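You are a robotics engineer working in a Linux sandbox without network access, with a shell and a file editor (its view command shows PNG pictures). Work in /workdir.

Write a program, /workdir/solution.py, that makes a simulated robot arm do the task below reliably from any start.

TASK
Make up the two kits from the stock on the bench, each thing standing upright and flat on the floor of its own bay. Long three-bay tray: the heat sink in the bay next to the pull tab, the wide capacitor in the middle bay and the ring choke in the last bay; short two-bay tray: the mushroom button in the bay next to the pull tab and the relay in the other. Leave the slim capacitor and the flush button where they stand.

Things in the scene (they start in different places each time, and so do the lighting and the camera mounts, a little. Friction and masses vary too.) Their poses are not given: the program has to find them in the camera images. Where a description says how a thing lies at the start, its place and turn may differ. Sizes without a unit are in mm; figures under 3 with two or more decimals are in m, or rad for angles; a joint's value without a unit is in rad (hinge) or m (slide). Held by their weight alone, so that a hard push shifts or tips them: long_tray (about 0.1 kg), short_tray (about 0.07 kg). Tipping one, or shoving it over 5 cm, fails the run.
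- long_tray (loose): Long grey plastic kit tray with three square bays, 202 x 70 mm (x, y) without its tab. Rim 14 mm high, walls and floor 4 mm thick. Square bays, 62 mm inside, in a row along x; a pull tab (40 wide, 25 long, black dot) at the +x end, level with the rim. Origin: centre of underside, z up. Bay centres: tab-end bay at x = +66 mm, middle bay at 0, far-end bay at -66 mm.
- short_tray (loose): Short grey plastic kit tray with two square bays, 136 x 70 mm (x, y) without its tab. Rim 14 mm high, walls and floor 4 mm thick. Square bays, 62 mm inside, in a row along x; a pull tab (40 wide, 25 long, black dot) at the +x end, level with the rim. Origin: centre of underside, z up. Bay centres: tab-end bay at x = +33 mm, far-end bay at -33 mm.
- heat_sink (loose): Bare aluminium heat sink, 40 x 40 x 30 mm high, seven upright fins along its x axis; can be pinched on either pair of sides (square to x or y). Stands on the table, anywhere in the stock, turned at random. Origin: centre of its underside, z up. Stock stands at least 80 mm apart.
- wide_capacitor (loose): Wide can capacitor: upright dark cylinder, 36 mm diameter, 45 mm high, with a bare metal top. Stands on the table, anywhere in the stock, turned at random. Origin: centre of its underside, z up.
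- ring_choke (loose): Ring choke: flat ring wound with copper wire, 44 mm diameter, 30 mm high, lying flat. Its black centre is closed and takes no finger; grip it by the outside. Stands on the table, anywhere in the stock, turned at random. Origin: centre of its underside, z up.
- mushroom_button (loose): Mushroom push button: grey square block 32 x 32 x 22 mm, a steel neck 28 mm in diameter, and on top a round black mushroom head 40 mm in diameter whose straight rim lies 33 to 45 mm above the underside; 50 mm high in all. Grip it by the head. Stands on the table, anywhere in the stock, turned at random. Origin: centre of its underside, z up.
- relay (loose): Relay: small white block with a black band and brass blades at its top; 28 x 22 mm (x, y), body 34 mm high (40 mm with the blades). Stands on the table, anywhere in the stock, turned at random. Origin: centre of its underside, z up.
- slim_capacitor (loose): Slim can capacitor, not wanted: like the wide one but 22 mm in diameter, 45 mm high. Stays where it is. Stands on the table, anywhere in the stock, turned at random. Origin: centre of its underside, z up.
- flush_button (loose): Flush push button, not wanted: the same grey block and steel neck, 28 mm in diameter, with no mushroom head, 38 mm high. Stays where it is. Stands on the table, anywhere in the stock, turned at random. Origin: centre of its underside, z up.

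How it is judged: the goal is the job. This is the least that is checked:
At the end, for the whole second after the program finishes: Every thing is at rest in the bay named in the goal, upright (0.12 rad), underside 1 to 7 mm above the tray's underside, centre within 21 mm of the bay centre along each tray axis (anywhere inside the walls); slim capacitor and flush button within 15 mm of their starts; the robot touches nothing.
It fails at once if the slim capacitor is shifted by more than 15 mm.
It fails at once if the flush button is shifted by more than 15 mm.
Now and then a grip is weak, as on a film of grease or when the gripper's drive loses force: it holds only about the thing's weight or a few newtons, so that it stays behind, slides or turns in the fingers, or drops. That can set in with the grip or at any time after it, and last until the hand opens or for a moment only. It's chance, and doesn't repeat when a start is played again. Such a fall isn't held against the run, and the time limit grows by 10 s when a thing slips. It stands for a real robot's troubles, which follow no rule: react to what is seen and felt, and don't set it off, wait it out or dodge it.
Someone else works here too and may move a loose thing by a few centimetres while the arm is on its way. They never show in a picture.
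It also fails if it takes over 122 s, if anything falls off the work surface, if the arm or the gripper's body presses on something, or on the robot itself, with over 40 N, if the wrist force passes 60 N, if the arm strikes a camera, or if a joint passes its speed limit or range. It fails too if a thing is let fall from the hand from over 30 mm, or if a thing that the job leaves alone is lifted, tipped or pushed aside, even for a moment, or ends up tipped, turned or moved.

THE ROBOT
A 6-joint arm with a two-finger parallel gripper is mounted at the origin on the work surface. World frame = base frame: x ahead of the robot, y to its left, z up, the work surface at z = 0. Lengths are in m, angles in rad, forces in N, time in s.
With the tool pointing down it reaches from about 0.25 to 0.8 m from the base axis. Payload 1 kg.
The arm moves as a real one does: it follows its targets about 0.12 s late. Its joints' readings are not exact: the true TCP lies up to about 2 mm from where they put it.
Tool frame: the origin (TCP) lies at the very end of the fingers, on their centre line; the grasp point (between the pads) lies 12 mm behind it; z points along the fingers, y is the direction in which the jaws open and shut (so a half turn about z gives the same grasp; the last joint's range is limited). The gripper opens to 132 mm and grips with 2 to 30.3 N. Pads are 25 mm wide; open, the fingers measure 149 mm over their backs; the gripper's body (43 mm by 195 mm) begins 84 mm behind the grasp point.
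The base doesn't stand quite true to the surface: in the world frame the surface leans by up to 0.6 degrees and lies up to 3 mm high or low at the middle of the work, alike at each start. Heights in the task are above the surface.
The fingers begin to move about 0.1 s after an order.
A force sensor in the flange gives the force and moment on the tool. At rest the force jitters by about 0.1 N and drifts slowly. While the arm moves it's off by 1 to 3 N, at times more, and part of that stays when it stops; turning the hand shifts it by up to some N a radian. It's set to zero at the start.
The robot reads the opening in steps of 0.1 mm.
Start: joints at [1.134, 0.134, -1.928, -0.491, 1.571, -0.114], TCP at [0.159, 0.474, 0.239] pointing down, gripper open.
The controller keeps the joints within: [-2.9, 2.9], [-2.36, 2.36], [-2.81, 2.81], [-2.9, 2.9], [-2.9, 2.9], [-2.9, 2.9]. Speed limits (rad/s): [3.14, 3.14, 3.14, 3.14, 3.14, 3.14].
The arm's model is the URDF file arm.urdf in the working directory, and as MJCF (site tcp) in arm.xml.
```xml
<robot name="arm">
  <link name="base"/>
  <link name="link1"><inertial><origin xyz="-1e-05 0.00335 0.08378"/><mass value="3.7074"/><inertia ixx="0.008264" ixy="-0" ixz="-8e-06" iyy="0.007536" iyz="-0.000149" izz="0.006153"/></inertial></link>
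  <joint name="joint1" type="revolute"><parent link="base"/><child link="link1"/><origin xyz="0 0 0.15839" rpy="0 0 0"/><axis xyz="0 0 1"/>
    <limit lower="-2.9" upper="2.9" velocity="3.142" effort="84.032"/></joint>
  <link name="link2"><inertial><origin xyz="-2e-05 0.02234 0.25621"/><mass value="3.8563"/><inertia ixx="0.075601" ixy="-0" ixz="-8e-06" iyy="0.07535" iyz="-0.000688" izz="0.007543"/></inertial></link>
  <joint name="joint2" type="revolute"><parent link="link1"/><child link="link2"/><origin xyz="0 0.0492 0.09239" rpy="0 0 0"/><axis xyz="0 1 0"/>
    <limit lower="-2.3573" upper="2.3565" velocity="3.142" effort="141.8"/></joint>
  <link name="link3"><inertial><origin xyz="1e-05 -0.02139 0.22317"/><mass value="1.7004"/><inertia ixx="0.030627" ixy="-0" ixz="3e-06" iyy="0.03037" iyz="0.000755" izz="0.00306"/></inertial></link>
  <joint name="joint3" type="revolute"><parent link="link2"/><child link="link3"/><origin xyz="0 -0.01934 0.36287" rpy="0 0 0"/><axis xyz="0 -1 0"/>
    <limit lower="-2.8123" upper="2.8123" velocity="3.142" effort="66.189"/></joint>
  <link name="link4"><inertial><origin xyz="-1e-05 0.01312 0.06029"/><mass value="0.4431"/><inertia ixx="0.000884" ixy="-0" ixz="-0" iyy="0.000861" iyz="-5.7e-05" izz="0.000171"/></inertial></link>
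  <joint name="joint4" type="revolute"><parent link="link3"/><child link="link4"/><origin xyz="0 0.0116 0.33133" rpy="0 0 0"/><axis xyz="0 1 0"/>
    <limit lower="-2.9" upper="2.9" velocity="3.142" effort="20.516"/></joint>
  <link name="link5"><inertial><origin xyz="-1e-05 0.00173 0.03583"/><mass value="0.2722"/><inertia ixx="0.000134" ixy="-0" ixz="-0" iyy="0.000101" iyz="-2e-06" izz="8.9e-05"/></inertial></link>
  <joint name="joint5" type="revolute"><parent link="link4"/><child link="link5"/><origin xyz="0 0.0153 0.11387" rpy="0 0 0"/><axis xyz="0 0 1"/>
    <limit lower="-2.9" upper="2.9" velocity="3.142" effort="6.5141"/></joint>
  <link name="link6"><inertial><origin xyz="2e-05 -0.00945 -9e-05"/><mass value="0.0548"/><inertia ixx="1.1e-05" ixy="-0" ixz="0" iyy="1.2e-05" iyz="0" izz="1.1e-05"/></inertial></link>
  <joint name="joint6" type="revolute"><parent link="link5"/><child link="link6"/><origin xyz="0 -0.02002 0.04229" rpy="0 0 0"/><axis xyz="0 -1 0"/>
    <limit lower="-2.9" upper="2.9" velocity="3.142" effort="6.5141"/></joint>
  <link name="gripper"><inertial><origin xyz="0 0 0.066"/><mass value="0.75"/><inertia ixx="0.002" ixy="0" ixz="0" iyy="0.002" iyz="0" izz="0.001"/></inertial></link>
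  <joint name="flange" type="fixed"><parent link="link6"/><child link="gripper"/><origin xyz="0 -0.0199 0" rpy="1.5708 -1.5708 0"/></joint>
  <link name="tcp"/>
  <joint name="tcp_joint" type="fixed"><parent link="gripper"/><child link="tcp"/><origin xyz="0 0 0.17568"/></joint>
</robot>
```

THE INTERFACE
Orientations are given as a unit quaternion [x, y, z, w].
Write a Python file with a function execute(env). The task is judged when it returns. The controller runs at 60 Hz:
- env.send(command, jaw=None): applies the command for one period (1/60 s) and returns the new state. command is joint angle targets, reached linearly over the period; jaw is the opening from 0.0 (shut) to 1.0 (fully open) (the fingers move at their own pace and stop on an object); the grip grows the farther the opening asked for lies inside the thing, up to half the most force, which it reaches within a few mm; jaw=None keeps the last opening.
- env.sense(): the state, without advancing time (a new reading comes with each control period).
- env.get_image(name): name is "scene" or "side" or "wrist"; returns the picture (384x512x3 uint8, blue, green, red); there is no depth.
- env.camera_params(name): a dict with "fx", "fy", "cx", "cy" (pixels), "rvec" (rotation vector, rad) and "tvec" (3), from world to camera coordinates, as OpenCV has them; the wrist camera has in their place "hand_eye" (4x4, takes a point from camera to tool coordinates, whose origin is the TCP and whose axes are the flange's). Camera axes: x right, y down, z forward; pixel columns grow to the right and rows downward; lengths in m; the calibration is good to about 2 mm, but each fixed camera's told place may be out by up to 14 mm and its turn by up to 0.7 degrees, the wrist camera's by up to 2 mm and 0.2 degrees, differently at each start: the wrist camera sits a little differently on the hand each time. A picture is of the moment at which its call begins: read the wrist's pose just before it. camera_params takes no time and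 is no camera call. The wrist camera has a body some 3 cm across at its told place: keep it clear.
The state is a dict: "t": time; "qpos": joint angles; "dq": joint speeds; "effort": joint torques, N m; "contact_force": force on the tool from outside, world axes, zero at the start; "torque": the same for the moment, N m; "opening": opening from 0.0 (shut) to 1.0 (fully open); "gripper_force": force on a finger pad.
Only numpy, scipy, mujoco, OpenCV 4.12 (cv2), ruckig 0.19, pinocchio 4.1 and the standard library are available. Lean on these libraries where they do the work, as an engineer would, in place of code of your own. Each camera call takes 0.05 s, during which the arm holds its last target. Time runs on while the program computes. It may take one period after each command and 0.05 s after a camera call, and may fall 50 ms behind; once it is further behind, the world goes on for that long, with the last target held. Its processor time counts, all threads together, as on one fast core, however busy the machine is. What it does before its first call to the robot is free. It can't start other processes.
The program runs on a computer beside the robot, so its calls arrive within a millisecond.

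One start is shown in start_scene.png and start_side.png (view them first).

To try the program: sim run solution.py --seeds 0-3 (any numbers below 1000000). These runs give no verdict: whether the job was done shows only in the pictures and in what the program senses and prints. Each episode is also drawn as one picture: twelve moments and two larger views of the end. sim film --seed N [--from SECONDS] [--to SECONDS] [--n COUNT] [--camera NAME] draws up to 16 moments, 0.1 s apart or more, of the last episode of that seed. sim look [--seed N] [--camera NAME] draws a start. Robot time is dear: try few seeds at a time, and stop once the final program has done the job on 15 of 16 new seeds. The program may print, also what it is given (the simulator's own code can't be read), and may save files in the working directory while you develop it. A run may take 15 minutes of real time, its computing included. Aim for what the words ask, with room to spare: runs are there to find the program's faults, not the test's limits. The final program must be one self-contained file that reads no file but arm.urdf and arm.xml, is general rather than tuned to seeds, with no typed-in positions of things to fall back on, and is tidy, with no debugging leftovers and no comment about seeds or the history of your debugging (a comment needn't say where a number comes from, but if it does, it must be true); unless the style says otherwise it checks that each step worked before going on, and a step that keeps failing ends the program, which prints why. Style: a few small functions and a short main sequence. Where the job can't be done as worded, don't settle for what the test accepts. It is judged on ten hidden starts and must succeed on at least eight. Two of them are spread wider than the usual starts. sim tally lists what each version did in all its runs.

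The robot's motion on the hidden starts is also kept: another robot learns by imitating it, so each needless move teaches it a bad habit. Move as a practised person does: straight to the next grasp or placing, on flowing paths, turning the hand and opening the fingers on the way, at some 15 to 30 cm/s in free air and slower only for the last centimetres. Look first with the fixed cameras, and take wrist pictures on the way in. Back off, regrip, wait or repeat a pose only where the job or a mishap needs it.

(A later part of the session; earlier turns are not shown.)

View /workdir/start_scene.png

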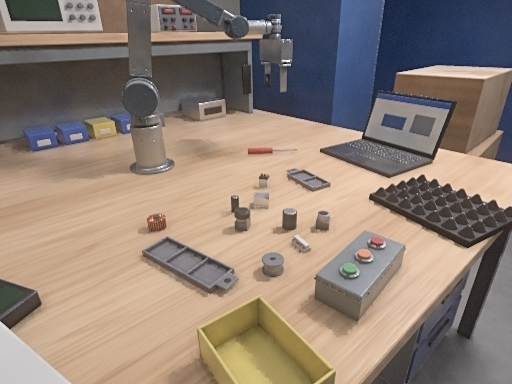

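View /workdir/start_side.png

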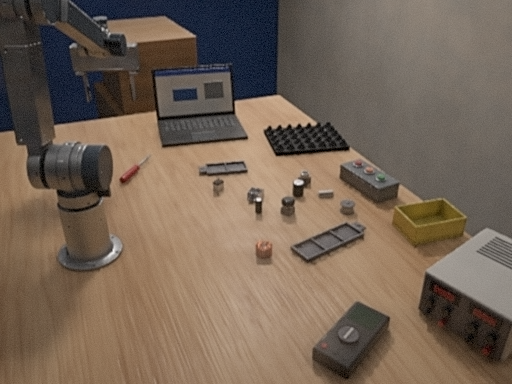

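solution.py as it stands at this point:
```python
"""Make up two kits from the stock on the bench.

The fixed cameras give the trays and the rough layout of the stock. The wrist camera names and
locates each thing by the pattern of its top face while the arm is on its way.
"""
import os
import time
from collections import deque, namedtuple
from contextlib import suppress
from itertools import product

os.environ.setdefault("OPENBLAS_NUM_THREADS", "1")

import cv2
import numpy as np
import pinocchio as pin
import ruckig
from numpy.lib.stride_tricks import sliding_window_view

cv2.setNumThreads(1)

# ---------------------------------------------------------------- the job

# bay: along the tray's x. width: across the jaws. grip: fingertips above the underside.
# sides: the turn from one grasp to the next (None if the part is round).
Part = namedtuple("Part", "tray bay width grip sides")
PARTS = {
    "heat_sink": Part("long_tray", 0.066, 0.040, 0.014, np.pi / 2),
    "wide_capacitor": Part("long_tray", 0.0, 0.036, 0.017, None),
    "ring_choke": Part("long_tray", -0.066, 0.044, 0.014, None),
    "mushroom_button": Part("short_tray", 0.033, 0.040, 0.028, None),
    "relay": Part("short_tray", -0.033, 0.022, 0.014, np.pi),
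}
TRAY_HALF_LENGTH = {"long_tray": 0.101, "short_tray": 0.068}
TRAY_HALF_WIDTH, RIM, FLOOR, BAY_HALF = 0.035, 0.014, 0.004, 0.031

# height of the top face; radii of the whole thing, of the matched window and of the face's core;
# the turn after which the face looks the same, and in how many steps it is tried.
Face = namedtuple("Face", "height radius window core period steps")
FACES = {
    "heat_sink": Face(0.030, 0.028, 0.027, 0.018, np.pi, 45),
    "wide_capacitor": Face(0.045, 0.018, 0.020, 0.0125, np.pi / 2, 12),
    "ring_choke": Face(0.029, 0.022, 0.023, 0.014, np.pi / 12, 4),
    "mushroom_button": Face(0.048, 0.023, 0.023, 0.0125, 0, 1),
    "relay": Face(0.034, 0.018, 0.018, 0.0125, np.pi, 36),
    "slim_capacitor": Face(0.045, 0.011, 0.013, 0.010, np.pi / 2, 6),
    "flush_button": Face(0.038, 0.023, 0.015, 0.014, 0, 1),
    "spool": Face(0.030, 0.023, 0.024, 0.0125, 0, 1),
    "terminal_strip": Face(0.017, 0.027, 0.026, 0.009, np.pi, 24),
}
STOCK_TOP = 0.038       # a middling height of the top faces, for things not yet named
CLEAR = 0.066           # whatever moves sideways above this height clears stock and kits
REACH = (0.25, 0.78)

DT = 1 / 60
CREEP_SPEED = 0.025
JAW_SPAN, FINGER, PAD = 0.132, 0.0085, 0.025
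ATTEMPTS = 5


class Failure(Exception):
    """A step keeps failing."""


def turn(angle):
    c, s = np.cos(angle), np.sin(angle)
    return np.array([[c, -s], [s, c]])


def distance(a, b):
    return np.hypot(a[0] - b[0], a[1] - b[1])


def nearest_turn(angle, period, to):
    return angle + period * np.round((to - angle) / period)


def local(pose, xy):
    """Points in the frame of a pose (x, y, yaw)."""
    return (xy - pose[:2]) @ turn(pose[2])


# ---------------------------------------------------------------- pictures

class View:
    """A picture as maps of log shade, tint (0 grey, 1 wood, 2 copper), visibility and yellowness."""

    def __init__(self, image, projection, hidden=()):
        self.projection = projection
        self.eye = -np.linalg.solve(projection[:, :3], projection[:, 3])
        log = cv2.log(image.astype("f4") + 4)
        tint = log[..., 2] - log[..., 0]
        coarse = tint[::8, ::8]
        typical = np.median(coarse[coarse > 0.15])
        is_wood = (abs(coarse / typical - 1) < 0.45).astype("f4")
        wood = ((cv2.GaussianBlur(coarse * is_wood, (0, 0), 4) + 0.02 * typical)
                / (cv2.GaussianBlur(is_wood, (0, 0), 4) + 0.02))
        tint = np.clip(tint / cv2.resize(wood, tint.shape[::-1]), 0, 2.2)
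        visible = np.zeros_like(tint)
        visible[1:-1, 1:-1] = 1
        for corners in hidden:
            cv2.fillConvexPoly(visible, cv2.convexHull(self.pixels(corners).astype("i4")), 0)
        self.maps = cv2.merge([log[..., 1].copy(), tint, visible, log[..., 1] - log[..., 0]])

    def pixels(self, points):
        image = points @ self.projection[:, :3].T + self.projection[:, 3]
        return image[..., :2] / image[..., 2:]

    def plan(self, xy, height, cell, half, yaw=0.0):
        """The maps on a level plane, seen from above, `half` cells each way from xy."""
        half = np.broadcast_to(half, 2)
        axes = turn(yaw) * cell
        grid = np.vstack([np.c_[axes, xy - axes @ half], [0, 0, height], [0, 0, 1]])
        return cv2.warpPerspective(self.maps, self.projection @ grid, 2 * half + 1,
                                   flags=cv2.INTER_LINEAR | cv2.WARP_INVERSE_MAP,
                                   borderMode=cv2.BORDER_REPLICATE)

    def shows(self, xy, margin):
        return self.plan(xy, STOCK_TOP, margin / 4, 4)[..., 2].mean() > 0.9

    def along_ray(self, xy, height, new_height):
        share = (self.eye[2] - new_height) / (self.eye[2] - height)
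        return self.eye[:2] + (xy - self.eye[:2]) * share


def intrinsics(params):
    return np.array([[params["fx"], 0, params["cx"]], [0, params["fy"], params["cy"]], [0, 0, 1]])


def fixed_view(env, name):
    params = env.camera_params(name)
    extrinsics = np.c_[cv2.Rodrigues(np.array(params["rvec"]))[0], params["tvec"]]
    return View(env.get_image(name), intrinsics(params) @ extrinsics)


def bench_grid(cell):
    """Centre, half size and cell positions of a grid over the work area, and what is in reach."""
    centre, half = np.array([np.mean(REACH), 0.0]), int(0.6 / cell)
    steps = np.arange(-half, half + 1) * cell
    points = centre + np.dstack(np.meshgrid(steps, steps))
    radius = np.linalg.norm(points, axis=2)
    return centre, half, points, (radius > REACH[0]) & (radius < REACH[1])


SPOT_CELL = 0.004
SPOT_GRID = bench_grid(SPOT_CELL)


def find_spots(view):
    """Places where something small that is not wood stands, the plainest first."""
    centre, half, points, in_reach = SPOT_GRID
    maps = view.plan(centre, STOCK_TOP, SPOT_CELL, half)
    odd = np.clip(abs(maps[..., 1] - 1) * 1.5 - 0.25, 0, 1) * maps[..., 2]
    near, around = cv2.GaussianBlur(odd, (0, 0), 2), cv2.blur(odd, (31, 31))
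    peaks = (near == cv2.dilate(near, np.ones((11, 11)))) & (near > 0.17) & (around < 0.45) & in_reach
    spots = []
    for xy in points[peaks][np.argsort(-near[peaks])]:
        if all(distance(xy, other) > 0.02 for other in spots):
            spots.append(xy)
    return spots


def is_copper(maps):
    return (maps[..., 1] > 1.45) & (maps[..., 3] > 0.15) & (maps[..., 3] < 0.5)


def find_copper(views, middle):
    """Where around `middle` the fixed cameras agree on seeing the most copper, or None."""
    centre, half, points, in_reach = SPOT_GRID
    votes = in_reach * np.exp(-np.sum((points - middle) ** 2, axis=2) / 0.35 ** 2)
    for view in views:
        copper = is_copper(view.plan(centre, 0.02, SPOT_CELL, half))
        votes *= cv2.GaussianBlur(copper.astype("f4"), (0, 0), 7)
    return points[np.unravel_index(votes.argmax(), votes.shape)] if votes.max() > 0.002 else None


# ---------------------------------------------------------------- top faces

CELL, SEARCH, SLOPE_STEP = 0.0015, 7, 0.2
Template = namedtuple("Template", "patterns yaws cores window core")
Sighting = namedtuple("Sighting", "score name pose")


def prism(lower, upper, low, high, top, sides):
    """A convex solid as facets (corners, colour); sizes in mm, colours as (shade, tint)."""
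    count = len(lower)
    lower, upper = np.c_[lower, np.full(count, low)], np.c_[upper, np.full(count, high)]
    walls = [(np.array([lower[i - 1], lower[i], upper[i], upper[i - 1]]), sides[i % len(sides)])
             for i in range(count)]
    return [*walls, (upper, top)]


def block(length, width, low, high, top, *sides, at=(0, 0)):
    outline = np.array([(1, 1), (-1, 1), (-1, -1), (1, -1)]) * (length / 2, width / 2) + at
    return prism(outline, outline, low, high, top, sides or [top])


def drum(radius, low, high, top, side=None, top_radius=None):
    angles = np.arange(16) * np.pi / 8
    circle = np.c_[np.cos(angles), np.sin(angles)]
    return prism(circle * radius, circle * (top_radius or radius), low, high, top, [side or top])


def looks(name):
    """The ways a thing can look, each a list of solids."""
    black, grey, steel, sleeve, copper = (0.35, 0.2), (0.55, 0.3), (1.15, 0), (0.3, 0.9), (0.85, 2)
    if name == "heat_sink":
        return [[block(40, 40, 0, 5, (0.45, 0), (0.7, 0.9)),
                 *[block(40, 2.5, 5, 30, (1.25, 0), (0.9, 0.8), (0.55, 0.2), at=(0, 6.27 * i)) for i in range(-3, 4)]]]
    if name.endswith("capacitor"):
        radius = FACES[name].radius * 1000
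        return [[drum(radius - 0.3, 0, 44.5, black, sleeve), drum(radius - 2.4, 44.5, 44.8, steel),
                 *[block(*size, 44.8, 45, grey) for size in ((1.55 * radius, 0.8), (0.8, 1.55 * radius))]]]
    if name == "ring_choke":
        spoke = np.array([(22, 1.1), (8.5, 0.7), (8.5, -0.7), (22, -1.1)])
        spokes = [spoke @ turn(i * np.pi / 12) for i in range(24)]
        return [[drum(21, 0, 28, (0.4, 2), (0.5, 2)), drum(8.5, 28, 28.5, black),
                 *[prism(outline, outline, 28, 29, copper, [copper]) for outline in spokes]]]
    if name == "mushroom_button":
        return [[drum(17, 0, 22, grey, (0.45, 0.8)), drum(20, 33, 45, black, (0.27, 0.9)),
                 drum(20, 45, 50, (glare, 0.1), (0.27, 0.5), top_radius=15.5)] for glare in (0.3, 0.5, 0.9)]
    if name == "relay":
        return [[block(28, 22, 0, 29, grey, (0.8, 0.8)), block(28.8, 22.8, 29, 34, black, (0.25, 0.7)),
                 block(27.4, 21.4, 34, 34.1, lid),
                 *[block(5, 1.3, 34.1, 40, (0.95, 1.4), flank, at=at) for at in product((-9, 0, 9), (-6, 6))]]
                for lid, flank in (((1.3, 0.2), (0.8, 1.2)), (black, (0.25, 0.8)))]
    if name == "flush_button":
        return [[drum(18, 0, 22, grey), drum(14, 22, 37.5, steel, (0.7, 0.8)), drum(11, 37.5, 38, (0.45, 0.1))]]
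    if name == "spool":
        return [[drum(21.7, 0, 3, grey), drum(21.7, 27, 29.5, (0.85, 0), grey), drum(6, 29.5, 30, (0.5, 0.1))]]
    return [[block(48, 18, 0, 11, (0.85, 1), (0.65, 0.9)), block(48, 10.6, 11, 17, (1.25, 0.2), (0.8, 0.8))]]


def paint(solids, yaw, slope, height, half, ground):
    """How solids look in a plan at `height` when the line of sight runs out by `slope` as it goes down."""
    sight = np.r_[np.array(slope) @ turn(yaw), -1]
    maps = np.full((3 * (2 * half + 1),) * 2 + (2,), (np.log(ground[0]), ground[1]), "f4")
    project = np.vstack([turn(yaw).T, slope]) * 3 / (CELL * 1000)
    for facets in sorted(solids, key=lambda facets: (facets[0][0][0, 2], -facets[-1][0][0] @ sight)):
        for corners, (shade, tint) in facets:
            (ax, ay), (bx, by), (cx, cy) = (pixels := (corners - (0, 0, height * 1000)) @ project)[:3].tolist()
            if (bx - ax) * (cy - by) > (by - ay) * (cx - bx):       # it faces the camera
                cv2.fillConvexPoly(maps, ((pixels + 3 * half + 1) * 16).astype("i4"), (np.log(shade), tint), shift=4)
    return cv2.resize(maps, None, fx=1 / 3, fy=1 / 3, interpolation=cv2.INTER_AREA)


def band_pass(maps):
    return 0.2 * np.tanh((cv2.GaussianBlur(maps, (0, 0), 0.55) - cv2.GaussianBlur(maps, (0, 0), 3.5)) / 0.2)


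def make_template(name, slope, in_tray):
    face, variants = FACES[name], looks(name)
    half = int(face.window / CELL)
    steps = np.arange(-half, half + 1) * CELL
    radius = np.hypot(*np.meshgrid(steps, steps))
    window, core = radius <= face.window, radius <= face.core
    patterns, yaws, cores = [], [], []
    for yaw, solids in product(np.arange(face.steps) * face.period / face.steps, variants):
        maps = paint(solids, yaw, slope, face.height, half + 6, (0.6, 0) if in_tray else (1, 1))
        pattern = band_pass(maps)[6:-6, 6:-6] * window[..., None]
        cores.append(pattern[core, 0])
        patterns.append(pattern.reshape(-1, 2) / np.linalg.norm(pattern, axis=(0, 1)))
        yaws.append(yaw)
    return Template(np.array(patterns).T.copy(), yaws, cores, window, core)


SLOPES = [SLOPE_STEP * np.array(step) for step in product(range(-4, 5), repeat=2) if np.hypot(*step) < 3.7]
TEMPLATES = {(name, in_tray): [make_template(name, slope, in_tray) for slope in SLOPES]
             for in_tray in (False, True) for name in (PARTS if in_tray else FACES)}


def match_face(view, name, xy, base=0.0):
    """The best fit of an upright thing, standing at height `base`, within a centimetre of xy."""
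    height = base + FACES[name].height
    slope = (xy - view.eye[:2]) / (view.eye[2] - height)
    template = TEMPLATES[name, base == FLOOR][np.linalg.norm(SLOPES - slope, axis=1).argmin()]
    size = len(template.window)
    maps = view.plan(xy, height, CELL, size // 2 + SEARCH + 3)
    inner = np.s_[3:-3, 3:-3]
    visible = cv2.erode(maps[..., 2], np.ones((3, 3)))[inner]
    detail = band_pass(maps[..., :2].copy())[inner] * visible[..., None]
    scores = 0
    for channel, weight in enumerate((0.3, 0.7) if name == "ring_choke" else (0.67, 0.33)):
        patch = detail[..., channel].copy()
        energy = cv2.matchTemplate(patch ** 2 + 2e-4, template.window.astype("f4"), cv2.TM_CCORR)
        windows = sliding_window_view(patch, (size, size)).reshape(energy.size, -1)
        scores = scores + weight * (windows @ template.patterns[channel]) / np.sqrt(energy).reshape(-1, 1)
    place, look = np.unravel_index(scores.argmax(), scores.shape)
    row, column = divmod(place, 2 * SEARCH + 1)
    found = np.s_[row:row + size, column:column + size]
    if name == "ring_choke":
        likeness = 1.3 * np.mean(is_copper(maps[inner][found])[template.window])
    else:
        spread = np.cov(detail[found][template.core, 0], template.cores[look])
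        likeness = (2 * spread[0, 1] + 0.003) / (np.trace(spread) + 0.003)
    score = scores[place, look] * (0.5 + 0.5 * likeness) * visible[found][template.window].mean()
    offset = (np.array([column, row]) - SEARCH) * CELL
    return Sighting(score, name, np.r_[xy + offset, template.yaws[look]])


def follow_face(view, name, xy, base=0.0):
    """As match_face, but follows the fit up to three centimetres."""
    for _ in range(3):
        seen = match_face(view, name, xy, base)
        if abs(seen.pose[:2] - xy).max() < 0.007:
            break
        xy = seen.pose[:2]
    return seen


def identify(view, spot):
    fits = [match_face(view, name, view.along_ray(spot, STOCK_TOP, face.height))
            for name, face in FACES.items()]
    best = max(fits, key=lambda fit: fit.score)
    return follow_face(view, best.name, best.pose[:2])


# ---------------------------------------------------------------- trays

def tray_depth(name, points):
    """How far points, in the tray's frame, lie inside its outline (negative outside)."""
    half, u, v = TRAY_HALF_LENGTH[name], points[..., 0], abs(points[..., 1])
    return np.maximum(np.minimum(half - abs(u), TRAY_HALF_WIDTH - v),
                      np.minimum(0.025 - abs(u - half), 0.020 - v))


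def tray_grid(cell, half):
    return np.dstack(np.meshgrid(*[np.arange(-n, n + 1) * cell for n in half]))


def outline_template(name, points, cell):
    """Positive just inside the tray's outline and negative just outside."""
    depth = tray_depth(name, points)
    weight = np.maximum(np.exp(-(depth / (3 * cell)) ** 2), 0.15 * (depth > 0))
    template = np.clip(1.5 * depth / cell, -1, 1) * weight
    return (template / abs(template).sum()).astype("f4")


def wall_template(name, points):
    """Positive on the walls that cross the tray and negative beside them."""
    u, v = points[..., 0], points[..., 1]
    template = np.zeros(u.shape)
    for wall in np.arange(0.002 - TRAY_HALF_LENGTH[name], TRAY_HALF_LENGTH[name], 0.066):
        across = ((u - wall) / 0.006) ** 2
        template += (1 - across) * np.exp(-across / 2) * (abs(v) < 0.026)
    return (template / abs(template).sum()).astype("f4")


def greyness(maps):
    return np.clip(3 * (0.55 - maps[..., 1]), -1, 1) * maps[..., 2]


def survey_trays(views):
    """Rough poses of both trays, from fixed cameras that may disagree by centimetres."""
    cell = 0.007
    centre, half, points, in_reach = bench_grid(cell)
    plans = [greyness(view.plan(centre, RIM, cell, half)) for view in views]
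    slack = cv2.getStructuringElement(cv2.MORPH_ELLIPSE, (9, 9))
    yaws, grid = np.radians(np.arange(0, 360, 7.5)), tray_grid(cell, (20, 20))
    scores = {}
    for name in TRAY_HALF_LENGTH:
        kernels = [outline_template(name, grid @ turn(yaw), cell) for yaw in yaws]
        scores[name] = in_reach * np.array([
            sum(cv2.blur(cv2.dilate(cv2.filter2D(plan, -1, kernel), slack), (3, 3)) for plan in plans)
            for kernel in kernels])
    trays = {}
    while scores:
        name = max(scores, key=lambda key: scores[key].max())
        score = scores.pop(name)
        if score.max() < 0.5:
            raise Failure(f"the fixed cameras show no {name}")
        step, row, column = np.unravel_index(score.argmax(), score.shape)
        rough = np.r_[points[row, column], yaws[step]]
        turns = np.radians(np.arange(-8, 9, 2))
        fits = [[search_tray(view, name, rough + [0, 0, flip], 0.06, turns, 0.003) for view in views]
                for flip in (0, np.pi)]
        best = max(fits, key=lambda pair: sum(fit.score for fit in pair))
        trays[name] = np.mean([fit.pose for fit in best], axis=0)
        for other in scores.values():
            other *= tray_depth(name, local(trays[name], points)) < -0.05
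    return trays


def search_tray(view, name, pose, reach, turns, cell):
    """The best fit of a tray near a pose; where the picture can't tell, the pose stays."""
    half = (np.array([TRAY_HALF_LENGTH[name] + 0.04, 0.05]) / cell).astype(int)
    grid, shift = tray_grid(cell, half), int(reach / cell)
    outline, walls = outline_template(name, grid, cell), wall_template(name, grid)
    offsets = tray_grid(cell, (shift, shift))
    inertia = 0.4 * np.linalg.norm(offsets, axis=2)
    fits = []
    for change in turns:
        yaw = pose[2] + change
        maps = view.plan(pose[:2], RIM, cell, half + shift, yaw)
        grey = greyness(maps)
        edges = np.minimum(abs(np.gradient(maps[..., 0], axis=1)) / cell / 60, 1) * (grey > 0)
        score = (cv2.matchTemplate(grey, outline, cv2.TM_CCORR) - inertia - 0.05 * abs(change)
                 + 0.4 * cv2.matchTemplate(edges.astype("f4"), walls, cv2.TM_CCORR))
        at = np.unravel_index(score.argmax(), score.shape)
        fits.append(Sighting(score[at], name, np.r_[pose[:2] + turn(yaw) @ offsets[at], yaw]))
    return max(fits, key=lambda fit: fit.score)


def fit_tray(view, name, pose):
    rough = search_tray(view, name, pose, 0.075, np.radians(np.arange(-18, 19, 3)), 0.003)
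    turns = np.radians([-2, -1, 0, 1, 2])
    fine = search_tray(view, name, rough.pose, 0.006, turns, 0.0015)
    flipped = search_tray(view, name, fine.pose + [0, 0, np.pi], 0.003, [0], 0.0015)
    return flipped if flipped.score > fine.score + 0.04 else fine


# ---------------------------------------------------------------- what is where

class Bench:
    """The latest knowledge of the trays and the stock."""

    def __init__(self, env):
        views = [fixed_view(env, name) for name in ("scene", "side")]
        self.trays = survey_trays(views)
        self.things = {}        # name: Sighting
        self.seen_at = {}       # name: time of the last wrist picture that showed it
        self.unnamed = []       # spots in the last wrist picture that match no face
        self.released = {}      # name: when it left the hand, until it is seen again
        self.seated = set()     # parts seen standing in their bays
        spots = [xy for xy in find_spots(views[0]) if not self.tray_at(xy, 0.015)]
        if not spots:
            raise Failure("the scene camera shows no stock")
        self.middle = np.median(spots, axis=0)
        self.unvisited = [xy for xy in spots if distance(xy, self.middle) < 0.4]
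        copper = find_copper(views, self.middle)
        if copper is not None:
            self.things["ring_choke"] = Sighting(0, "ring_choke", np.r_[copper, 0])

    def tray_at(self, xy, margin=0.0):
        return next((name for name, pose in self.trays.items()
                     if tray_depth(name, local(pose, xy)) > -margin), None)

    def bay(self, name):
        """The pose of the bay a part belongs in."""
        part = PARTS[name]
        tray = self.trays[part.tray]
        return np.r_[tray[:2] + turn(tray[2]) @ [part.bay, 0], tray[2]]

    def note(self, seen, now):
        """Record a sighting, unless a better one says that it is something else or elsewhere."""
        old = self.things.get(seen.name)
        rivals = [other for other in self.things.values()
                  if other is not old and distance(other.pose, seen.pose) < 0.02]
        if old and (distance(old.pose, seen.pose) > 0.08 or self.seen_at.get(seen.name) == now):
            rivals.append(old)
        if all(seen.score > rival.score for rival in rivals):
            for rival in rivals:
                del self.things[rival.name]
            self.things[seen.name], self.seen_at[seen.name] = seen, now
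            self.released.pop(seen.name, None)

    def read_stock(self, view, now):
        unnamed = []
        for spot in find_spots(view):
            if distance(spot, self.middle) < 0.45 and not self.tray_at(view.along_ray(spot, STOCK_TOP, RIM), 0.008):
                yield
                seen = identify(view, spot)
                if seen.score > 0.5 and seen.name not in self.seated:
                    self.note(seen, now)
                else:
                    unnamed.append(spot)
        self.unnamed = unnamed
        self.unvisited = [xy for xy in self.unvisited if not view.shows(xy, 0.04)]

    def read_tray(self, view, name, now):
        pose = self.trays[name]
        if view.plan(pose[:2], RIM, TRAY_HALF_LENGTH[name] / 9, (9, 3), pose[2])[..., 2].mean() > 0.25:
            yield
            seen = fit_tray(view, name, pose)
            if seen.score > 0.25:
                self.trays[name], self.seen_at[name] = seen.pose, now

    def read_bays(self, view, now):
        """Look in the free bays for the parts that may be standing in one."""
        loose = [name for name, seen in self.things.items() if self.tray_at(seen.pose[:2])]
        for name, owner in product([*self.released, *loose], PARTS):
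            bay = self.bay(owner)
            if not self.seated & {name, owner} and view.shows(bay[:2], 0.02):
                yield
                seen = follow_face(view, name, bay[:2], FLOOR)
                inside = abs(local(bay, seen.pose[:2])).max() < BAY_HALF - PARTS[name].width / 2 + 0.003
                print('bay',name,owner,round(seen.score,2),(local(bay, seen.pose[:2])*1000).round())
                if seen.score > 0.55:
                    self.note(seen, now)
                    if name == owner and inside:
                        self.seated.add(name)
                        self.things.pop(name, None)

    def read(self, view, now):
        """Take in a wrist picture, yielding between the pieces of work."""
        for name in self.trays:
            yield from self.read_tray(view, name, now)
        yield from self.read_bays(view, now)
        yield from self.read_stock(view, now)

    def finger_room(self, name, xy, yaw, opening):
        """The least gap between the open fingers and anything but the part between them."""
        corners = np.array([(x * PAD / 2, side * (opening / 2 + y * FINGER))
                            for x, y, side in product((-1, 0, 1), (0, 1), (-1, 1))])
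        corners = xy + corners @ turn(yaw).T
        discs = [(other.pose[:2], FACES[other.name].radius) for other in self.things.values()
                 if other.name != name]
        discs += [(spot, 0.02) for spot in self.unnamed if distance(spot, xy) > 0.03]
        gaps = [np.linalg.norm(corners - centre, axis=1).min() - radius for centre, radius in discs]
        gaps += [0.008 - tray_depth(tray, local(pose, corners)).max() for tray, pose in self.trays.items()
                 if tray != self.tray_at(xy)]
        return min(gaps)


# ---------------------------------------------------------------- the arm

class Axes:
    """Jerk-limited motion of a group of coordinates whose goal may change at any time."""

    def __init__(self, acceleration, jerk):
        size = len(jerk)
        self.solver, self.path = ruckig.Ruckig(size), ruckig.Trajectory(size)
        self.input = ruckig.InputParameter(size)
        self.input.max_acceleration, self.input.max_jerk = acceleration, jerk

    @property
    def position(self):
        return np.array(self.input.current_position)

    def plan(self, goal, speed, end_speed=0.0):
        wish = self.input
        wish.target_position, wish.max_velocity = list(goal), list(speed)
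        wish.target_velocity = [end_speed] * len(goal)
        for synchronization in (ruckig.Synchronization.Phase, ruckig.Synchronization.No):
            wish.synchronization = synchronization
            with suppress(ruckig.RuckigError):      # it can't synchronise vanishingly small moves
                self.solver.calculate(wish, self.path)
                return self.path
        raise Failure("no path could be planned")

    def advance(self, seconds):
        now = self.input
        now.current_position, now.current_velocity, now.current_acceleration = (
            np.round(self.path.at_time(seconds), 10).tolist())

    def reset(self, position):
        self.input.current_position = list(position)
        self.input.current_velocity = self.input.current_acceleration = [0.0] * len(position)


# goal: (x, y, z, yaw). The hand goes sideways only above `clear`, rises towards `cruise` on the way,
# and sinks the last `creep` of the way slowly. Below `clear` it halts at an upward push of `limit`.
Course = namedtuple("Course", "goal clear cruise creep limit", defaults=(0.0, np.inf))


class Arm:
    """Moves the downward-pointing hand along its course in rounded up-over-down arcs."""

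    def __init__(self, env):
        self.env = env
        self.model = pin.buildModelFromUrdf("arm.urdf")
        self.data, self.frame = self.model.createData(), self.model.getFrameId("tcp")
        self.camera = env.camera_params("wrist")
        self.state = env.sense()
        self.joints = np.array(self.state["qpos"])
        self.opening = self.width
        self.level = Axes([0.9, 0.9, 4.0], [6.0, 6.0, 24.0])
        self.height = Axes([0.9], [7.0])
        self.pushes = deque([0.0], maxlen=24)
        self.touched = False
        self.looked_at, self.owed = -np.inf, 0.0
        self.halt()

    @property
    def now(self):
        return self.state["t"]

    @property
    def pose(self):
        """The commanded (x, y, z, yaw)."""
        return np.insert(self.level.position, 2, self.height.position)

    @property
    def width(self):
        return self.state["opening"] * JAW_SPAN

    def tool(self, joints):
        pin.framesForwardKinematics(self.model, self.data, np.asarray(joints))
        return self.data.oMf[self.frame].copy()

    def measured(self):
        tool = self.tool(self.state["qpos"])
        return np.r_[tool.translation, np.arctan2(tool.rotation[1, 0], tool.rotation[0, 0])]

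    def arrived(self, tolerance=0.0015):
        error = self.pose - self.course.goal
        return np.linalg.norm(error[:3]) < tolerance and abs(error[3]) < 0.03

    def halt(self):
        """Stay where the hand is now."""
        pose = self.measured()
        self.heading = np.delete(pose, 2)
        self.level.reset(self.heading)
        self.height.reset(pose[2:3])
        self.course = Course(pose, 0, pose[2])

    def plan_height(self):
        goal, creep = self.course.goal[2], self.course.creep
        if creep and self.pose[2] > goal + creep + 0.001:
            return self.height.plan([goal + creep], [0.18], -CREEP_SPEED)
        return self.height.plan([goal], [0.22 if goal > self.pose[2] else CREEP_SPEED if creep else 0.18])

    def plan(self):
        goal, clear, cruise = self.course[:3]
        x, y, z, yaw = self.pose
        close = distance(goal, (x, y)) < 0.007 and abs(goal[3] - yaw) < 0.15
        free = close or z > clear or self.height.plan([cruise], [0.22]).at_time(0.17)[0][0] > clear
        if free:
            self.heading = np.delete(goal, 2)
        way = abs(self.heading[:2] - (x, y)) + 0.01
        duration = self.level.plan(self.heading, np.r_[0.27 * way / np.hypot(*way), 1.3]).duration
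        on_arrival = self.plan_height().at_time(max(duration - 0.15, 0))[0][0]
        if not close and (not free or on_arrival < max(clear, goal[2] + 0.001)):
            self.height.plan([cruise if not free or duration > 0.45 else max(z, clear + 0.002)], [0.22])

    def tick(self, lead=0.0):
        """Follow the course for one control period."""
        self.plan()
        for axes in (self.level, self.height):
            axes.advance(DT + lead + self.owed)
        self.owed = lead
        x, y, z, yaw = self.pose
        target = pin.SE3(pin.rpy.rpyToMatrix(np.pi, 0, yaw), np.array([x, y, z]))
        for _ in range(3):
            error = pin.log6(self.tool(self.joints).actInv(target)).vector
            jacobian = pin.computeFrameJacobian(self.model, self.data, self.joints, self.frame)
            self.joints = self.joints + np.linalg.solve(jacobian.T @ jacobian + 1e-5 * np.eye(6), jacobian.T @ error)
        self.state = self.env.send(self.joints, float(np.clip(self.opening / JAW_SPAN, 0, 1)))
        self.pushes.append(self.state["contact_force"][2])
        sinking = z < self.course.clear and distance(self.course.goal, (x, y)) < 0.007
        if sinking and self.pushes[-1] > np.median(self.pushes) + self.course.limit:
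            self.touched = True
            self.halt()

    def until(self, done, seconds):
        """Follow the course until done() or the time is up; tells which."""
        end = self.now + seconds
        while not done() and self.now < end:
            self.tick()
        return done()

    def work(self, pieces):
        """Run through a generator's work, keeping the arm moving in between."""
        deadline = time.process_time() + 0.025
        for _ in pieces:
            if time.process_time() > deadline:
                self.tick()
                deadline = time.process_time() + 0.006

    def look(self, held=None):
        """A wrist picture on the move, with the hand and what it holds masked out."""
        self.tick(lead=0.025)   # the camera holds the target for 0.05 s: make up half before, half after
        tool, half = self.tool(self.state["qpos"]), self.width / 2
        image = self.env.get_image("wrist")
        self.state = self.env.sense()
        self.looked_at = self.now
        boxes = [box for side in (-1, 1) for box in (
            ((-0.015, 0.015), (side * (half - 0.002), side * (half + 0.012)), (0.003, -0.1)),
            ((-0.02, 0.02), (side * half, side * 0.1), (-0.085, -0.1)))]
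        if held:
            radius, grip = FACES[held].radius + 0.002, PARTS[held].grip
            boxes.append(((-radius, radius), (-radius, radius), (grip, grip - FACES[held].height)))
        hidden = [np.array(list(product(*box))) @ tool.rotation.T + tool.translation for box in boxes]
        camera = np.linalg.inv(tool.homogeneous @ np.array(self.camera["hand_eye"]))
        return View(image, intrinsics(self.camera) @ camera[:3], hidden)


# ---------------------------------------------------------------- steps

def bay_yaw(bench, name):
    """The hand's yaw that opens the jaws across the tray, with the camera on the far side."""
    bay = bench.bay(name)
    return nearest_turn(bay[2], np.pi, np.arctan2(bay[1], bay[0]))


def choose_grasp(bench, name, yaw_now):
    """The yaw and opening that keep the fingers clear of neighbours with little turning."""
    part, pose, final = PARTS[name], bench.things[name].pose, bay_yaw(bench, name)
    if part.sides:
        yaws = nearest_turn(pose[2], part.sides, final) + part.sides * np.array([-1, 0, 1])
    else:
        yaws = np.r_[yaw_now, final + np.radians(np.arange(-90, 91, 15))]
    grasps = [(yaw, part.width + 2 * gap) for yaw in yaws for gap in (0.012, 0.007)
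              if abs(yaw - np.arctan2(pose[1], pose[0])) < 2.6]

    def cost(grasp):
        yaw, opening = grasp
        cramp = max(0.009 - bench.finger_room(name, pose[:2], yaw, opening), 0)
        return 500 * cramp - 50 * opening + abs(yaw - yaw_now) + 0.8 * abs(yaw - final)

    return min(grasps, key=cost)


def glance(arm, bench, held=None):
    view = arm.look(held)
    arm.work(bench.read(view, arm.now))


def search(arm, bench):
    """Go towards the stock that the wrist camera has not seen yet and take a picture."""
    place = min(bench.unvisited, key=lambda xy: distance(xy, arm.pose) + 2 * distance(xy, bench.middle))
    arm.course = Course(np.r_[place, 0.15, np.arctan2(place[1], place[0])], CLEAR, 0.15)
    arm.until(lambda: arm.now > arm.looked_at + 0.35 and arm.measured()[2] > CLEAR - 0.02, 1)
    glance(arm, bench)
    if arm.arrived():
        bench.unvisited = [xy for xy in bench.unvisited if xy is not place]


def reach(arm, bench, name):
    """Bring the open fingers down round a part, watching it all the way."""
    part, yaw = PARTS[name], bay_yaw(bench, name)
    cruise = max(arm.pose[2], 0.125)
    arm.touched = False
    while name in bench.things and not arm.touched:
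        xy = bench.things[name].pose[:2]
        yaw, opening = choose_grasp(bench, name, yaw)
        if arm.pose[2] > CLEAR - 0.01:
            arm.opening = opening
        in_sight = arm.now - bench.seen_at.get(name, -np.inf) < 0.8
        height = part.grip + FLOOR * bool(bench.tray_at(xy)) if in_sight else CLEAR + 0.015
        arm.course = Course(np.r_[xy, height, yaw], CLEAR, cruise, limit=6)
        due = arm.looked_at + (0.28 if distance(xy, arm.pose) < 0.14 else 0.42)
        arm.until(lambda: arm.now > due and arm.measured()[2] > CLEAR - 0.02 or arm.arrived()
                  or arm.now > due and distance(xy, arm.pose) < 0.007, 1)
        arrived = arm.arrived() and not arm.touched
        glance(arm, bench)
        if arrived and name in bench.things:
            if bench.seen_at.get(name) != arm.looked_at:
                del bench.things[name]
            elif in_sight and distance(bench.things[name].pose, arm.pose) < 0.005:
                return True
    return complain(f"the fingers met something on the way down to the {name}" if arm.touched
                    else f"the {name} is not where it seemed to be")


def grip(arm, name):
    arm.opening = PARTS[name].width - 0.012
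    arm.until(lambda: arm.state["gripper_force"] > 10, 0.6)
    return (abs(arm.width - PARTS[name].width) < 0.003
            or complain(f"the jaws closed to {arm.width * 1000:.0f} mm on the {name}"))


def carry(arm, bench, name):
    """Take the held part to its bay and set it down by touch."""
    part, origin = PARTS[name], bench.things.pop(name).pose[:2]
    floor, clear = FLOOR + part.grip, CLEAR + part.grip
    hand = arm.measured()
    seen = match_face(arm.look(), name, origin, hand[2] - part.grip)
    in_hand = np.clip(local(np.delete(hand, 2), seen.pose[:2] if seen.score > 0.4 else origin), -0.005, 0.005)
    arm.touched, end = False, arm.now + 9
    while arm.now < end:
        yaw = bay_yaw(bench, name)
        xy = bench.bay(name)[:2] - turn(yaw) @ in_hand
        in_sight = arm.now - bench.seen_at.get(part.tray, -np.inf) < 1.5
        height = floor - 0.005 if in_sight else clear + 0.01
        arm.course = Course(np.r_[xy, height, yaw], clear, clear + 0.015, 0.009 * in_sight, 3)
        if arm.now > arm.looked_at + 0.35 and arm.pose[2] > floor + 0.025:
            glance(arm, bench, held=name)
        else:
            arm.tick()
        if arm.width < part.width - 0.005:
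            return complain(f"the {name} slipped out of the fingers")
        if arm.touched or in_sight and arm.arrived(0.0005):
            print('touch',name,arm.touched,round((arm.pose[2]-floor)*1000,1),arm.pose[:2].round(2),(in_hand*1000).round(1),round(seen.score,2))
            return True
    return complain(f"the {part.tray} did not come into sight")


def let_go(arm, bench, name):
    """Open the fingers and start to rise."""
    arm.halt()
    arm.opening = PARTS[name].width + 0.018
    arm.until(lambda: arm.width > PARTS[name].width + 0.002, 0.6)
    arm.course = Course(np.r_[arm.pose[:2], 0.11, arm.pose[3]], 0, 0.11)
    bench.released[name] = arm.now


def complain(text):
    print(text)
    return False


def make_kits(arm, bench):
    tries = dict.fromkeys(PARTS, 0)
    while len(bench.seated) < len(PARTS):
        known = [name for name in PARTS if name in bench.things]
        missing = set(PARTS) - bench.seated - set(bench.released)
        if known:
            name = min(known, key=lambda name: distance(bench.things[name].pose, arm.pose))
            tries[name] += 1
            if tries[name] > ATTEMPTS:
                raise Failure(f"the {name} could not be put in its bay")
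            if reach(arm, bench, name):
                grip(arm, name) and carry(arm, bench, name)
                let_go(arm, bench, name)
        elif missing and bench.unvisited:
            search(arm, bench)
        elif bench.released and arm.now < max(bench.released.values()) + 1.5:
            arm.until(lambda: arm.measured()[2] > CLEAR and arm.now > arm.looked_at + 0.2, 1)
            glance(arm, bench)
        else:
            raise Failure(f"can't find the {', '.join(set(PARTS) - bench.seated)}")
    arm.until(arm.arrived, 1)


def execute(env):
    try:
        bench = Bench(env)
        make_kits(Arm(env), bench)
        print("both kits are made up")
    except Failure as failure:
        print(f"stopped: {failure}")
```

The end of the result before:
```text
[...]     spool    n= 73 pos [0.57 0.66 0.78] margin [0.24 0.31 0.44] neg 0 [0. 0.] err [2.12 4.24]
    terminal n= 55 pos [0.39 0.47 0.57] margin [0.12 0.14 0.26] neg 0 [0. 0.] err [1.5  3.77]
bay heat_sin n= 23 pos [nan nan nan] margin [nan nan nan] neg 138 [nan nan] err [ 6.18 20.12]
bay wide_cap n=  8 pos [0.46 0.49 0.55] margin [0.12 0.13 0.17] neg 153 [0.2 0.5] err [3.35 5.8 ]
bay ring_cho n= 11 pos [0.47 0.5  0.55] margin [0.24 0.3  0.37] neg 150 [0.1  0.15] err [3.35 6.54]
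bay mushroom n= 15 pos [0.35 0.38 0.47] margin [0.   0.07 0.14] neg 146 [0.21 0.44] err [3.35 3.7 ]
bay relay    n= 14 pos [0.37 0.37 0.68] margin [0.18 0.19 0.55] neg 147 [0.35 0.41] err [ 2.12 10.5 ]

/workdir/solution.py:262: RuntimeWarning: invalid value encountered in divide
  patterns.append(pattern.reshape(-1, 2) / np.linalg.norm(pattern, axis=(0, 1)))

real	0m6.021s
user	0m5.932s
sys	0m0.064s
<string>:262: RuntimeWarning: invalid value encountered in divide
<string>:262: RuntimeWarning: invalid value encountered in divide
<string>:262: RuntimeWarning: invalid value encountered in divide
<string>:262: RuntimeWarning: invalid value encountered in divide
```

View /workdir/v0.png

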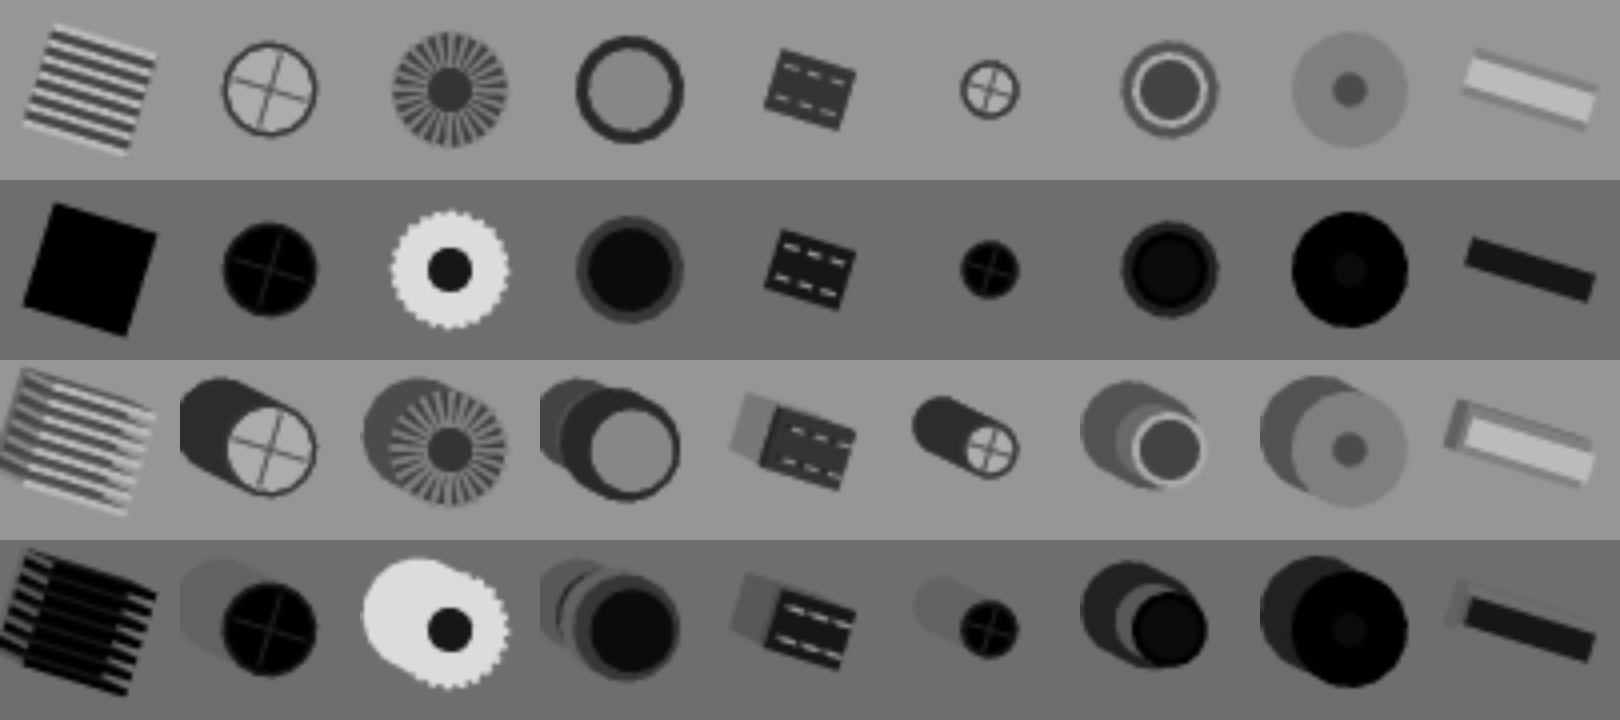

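```bash
cd /workdir; python3 - <<'E'
s=open('solution.py').read()
def rep(a,b,c=1):
    global s
    assert a in s,a
    s=s.replace(a,b)
rep("/ np.linalg.norm(pattern, axis=(0, 1)))","/ (np.linalg.norm(pattern, axis=(0, 1)) + 0.1))")
rep("+ 0.003) / (np.trace(spread) + 0.003)","+ 0.005) / (np.trace(spread) + 0.005)")
rep('''    flipped = search_tray(view, name, fine.pose + [0, 0, np.pi], 0.003, [0], 0.0015)
    return flipped if flipped.score > fine.score + 0.04 else fine
''','''    to_tab = turn(fine.pose[2]) @ (TRAY_HALF_LENGTH[name] + 0.014, 0)
    tab, other_end = (greyness(view.plan(fine.pose[:2] + way, RIM, 0.002, 3)).mean() for way in (to_tab, -to_tab))
    return fine._replace(pose=fine.pose + (0, 0, np.pi)) if tab < -0.5 and other_end > 0.5 else fine
''')
rep("if seen.score > 0.5 and seen.name not","if seen.score > 0.4 and seen.name not")
rep("if seen.score > 0.55:","if seen.score > (0.3 if name == owner and inside and name in self.set_down else 0.45):")
rep("        self.seated = set() ","        self.set_down = set()   # parts that were felt to land in their bays\n        self.seated = set() ")
rep("                print('bay',name,owner,round(seen.score,2),(local(bay, seen.pose[:2])*1000).round())\n","                if name==owner or seen.score>.35:print('bay',name,owner,round(seen.score,2),(local(bay, seen.pose[:2])*1000).round())\n")
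rep("at_time(0.17)","at_time(0.22)");rep("duration - 0.15","duration - 0.24");rep("CREEP_SPEED = 0.025","CREEP_SPEED = 0.03")
rep("duration > 0.45","duration > 0.55")
a=s.index('def reach(');b=s.index('def grip(')
s=s[:a]+'''def steady(old, new):
    """Keep an aim that only jitters."""
    return old if distance(old, new) < 0.0025 else new


def reach(arm, bench, name):
    """Bring the open fingers down round a part, watching it all the way."""
    part, xy, yaw = PARTS[name], bench.things[name].pose[:2], bay_yaw(bench, name)
    cruise = max(arm.pose[2], 0.125)
    arm.touched = False
    while name in bench.things and not arm.touched:
        xy = steady(xy, bench.things[name].pose[:2])
        yaw, opening = choose_grasp(bench, name, yaw)
        if arm.pose[2] > CLEAR - 0.01:
            arm.opening = opening
        in_sight = arm.now - bench.seen_at.get(name, -np.inf) < 0.8
        height = part.grip + FLOOR * bool(bench.tray_at(xy))
        if not in_sight and distance(xy, arm.pose) < 0.08:
            height = CLEAR + 0.015
        arm.course = Course(np.r_[xy, height, yaw], CLEAR, cruise, limit=6)
        due = arm.looked_at + (0.28 if distance(xy, arm.pose) < 0.14 else 0.42)
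        arm.until(lambda: arm.now > due and arm.measured()[2] > CLEAR - 0.02 or arm.arrived()
                  or arm.now > due and distance(xy, arm.pose) < 0.007, 1)
        arrived = arm.arrived() and not arm.touched
        glance(arm, bench)
        if arrived and name in bench.things:
            if arm.now - bench.seen_at.get(name, -np.inf) > 0.8:
                del bench.things[name]
            elif in_sight and distance(bench.things[name].pose, arm.pose) < 0.005:
                return True
    return complain(f"the fingers met something on the way down to the {name}" if arm.touched
                    else f"the {name} is not where it seemed to be")


'''+s[b:]
rep("seen.pose[:2] if seen.score > 0.4 else origin","seen.pose[:2] if seen.score > 0.25 else origin")
rep("    arm.touched, end = False, arm.now + 9\n","    arm.touched, end, xy = False, arm.now + 9, origin\n")
rep("xy = bench.bay(name)[:2] - turn(yaw) @ in_hand","xy = steady(xy, bench.bay(name)[:2] - turn(yaw) @ in_hand)")
rep("floor - 0.005 if in_sight else clear + 0.01","floor - 0.008 if in_sight else clear + 0.01")
rep("clear + 0.015, 0.009 * in_sight, 3)","clear + 0.01, 0.014 * in_sight, 3)")
rep("            return True\n    return complain(f\"the {part.tray}","            bench.set_down.add(name)\n            return True\n    return complain(f\"the {part.tray}")
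rep('''    arm.halt()
    arm.opening = PARTS[name].width + 0.018
''','''    arm.course = Course(arm.pose, 0, arm.pose[2])
    arm.opening = PARTS[name].width + 0.018
''')
rep("    bench.released[name] = arm.now\n","    bench.released[name] = arm.now\n    if name not in bench.set_down:\n        bench.unvisited.append(arm.pose[:2])\n")
rep("set(bench.released)\n","bench.set_down\n")
open('solution.py','w').write(s)
s=open('dbg.py').read()
s=s.replace("    key=","""    w=0
    for c,j,r in e.log:
        k=int(j is not None and r['opening']>j+.03 and 0.3<r['gripper_force']<9)
        w=w+1 if k else 0
        if w==5:builtins.print('WEAK at %.2f force %.1f'%(r['t'],r['gripper_force']))
    key=""")
open('dbg.py','w').write(s)
E
sim run dbg.py --seeds 5-12 | grep -v drawn
```

```text
seed 5: ran (32.77 s, 0.48 s of it while the program computed)
  peaks (forces smoothed over 0.04 s; joint_speed as a share of its limit): {'wrist_N': 10.78, 'joint_speed': 0.62}
  printed:
    8.83 touch ring_choke True 4.0 [ 0.54 -0.31] [-0.  -0.6] 0.39
    9.47 bay ring_choke ring_choke 0.61 [ 0. -1.]
    14.35 touch relay True -0.3 [0.6  0.28] [0.2 0.1] 0.16
    15.43 bay relay relay 0.53 [-5. -2.]
    19.12 touch mushroom_button True -1.0 [0.53 0.27] [-1.3  0. ] 0.24
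    19.67 bay mushroom_button mushroom_button 0.22 [-1.  2.]
    20.17 bay mushroom_button mushroom_button 0.52 [0. 0.]
    24.15 touch heat_sink True 3.8 [ 0.67 -0.32] [-0.2 -4.2] 0.35
    24.78 bay heat_sink heat_sink 0.42 [6. 4.]
    30.58 touch wide_capacitor True 4.5 [ 0.61 -0.31] [-0.1 -1.3] 0.31
    31.30 bay wide_capacitor wide_capacitor 0.5 [ 2. -1.]
    31.37 both kits are made up
    log 58270
seed 6: ran (38.47 s, 0.43 s of it while the program computed)
  peaks (forces smoothed over 0.04 s; joint_speed as a share of its limit): {'wrist_N': 14.0, 'joint_speed': 0.41}
  printed:
    12.35 the long_tray did not come into sight
    12.70 bay ring_choke ring_choke 0.2 [-5.  4.]
    13.05 bay ring_choke ring_choke 0.51 [-2.  7.]
    15.92 touch wide_capacitor True 2.0 [ 0.56 -0.33] [ 0.9 -0.9] 0.41
    16.55 bay wide_capacitor wide_capacitor 0.58 [-1. -2.]
    25.32 touch relay True -0.9 [0.48 0.34] [-0.5 -0.7] 0.12
    30.70 touch heat_sink True 4.7 [ 0.63 -0.34] [-0.   4.1] 0.39
    31.35 bay heat_sink heat_sink 0.45 [-1. -3.]
    34.98 bay relay relay 0.53 [0. 1.]
    36.33 touch mushroom_button True -2.8 [0.41 0.34] [ 2.4 -1.4] 0.34
    36.98 bay mushroom_button mushroom_button 0.54 [0. 0.]
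    37.12 both kits are made up
    log 3524
seed 7: ran (37.95 s, 0.37 s of it while the program computed)
  peaks (forces smoothed over 0.04 s; joint_speed as a share of its limit): {'wrist_N': 14.1, 'joint_speed': 0.43}
  printed:
    5.68 touch ring_choke True 8.7 [ 0.34 -0.32] [ 0.5 -0.2] 0.36
    6.28 bay ring_choke ring_choke 0.52 [-6. -0.]
    10.58 touch wide_capacitor True 3.2 [ 0.41 -0.31] [1.8 0.1] 0.4
    11.22 bay wide_capacitor wide_capacitor 0.66 [ 1. -2.]
    22.60 the long_tray did not come into sight
    22.82 bay heat_sink heat_sink 0.11 [17.  3.]
    27.55 touch mushroom_button True -1.1 [0.49 0.2 ] [2.6 0.4] 0.25
    28.10 bay mushroom_button mushroom_button 0.35 [-0.  1.]
    32.80 touch relay True -0.0 [0.56 0.19] [ 1.1 -0.5] 0.15
    33.40 bay relay relay 0.75 [0. 0.]
    36.50 bay heat_sink heat_sink 0.56 [-11.  -8.]
    36.65 both kits are made up
    log 50176
seed 8: ran (30.97 s, 0.46 s of it while the program computed)
  peaks (forces smoothed over 0.04 s; joint_speed as a share of its limit): {'wrist_N': 17.36, 'joint_speed': 0.44}; upsets: ['heat_sink was moved 16 mm at 2.6 s']
  printed:
    5.92 touch ring_choke True -0.1 [0.38 0.26] [ 0.1 -0.4] 0.41
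    6.58 bay ring_choke ring_choke 0.62 [3. 0.]
    6.92 bay relay wide_capacitor 0.36 [-11.  -7.]
    7.92 the relay is not where it seemed to be
    13.44 touch heat_sink True -3.1 [0.52 0.26] [-1.5  1.3] 0.21
    14.12 bay heat_sink heat_sink 0.28 [-13.   0.]
    18.31 touch mushroom_button True 2.7 [ 0.45 -0.22] [ 0.4 -0.5] 0.32
    18.81 bay mushroom_button mushroom_button 0.46 [0. 4.]
    22.36 bay heat_sink heat_sink 0.45 [ 3. -0.]
    23.51 touch wide_capacitor True 0.7 [0.45 0.26] [-0.9  0.3] 0.39
    24.16 bay wide_capacitor wide_capacitor 0.52 [ 1. -2.]
    28.77 touch relay True 1.4 [ 0.52 -0.21] [-2.1 -0.2] 0.09
    29.46 bay relay relay 0.37 [-1.  3.]
    29.59 both kits are made up
    WEAK at 11.11 force 8.3
    WEAK at 22.56 force 6.8
    log 62042
seed 9: ran (29.87 s, 0.36 s of it while the program computed)
  peaks (forces smoothed over 0.04 s; joint_speed as a share of its limit): {'wrist_N': 12.22, 'joint_speed': 0.55}; upsets: ['heat_sink was moved 22 mm at 3.1 s']
  printed:
    7.66 touch ring_choke True -0.4 [0.49 0.27] [-1.4 -1.3] 0.41
    8.32 bay ring_choke ring_choke 0.56 [0. 0.]
    12.44 touch mushroom_button True 3.7 [ 0.58 -0.27] [ 0.1 -0.8] 0.19
    12.94 bay mushroom_button mushroom_button 0.37 [-1.  6.]
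    16.69 touch relay True 3.1 [ 0.65 -0.26] [0.8 1.1] 0.11
    17.61 bay relay relay 0.5 [-3.  3.]
    22.27 touch heat_sink True -3.2 [0.62 0.28] [-0.7 -4.1] 0.38
    22.94 bay heat_sink heat_sink 0.5 [-1.  3.]
    27.77 touch wide_capacitor True 0.7 [0.55 0.28] [ 0.8 -1.4] 0.31
    28.51 bay wide_capacitor wide_capacitor 0.43 [-1.  0.]
    28.57 both kits are made up
    log 52181
seed 10: ran (31.07 s, 0.53 s of it while the program computed)
  peaks (forces smoothed over 0.04 s; joint_speed as a share of its limit): {'wrist_N': 17.24, 'joint_speed': 0.53}
  printed:
    7.90 touch ring_choke True -2.8 [0.36 0.31] [0.7 0.1] 0.34
    8.62 bay ring_choke ring_choke 0.45 [3. 1.]
    12.07 touch heat_sink True 0.4 [0.49 0.32] [-3.1 -5. ] 0.3
    12.72 bay heat_sink heat_sink 0.37 [-4.  5.]
    17.55 touch mushroom_button True 3.8 [ 0.4 -0.3] [-1.6 -2. ] 0.2
    18.05 bay mushroom_button mushroom_button 0.27 [ 1. -2.]
    23.18 touch relay True 3.0 [ 0.47 -0.28] [0.5 2.4] 0.11
    28.90 touch wide_capacitor True -1.0 [0.42 0.31] [3.9 0.7] 0.35
    29.65 bay mushroom_button wide_capacitor 0.41 [-2. -1.]
    29.65 bay wide_capacitor wide_capacitor 0.54 [-3. -1.]
    29.65 stopped: can't find the mushroom_button, relay
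    log 65707
seed 11: ran (31.85 s, 0.37 s of it while the program computed)
  peaks (forces smoothed over 0.04 s; joint_speed as a share of its limit): {'wrist_N': 15.06, 'joint_speed': 0.3}
  printed:
    7.08 touch ring_choke True 2.4 [ 0.46 -0.22] [-0.1 -1.2] 0.32
    7.73 bay ring_choke ring_choke 0.49 [ 4. -4.]
    11.92 touch wide_capacitor True 2.4 [ 0.52 -0.23] [-0.5 -2. ] 0.34
    12.55 bay wide_capacitor wide_capacitor 0.46 [-1. -0.]
    17.05 touch mushroom_button True -1.9 [0.45 0.24] [ 1.2 -2.8] 0.29
    17.58 bay mushroom_button mushroom_button 0.45 [ 1. -3.]
    23.37 touch relay True -2.8 [0.52 0.24] [ 0.2 -0.1] 0.14
    23.97 bay relay relay 0.61 [3. 1.]
    29.73 touch heat_sink True 1.2 [ 0.59 -0.24] [ 0.3 -4.2] 0.32
    30.48 bay heat_sink heat_sink 0.51 [0. 0.]
    30.55 both kits are made up
    log 60819
seed 12: ran (32.97 s, 0.36 s of it while the program computed)
  peaks (forces smoothed over 0.04 s; joint_speed as a share of its limit): {'wrist_N': 14.71, 'joint_speed': 0.31}
  printed:
    8.39 touch ring_choke True -1.2 [0.38 0.37] [-1.7 -0.7] 0.5
    9.06 bay ring_choke ring_choke 0.69 [ 1. -2.]
    14.14 touch heat_sink True -1.0 [0.51 0.37] [-0.5 -0.8] 0.34
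    14.81 bay heat_sink heat_sink 0.45 [-1.  0.]
    19.62 touch mushroom_button True 4.2 [ 0.51 -0.36] [ 2.  -0.8] 0.29
    20.12 bay mushroom_button mushroom_button 0.42 [-0.  3.]
    24.93 touch relay True 3.3 [ 0.57 -0.37] [2.  0.5] 0.14
    25.51 bay relay relay 0.54 [1. 0.]
    30.86 touch wide_capacitor True -0.2 [0.45 0.37] [ 1.  -0.6] 0.37
    31.61 bay wide_capacitor wide_capacitor 0.47 [ 1. -0.]
    31.68 both kits are made up
    log 1877
8 run
```

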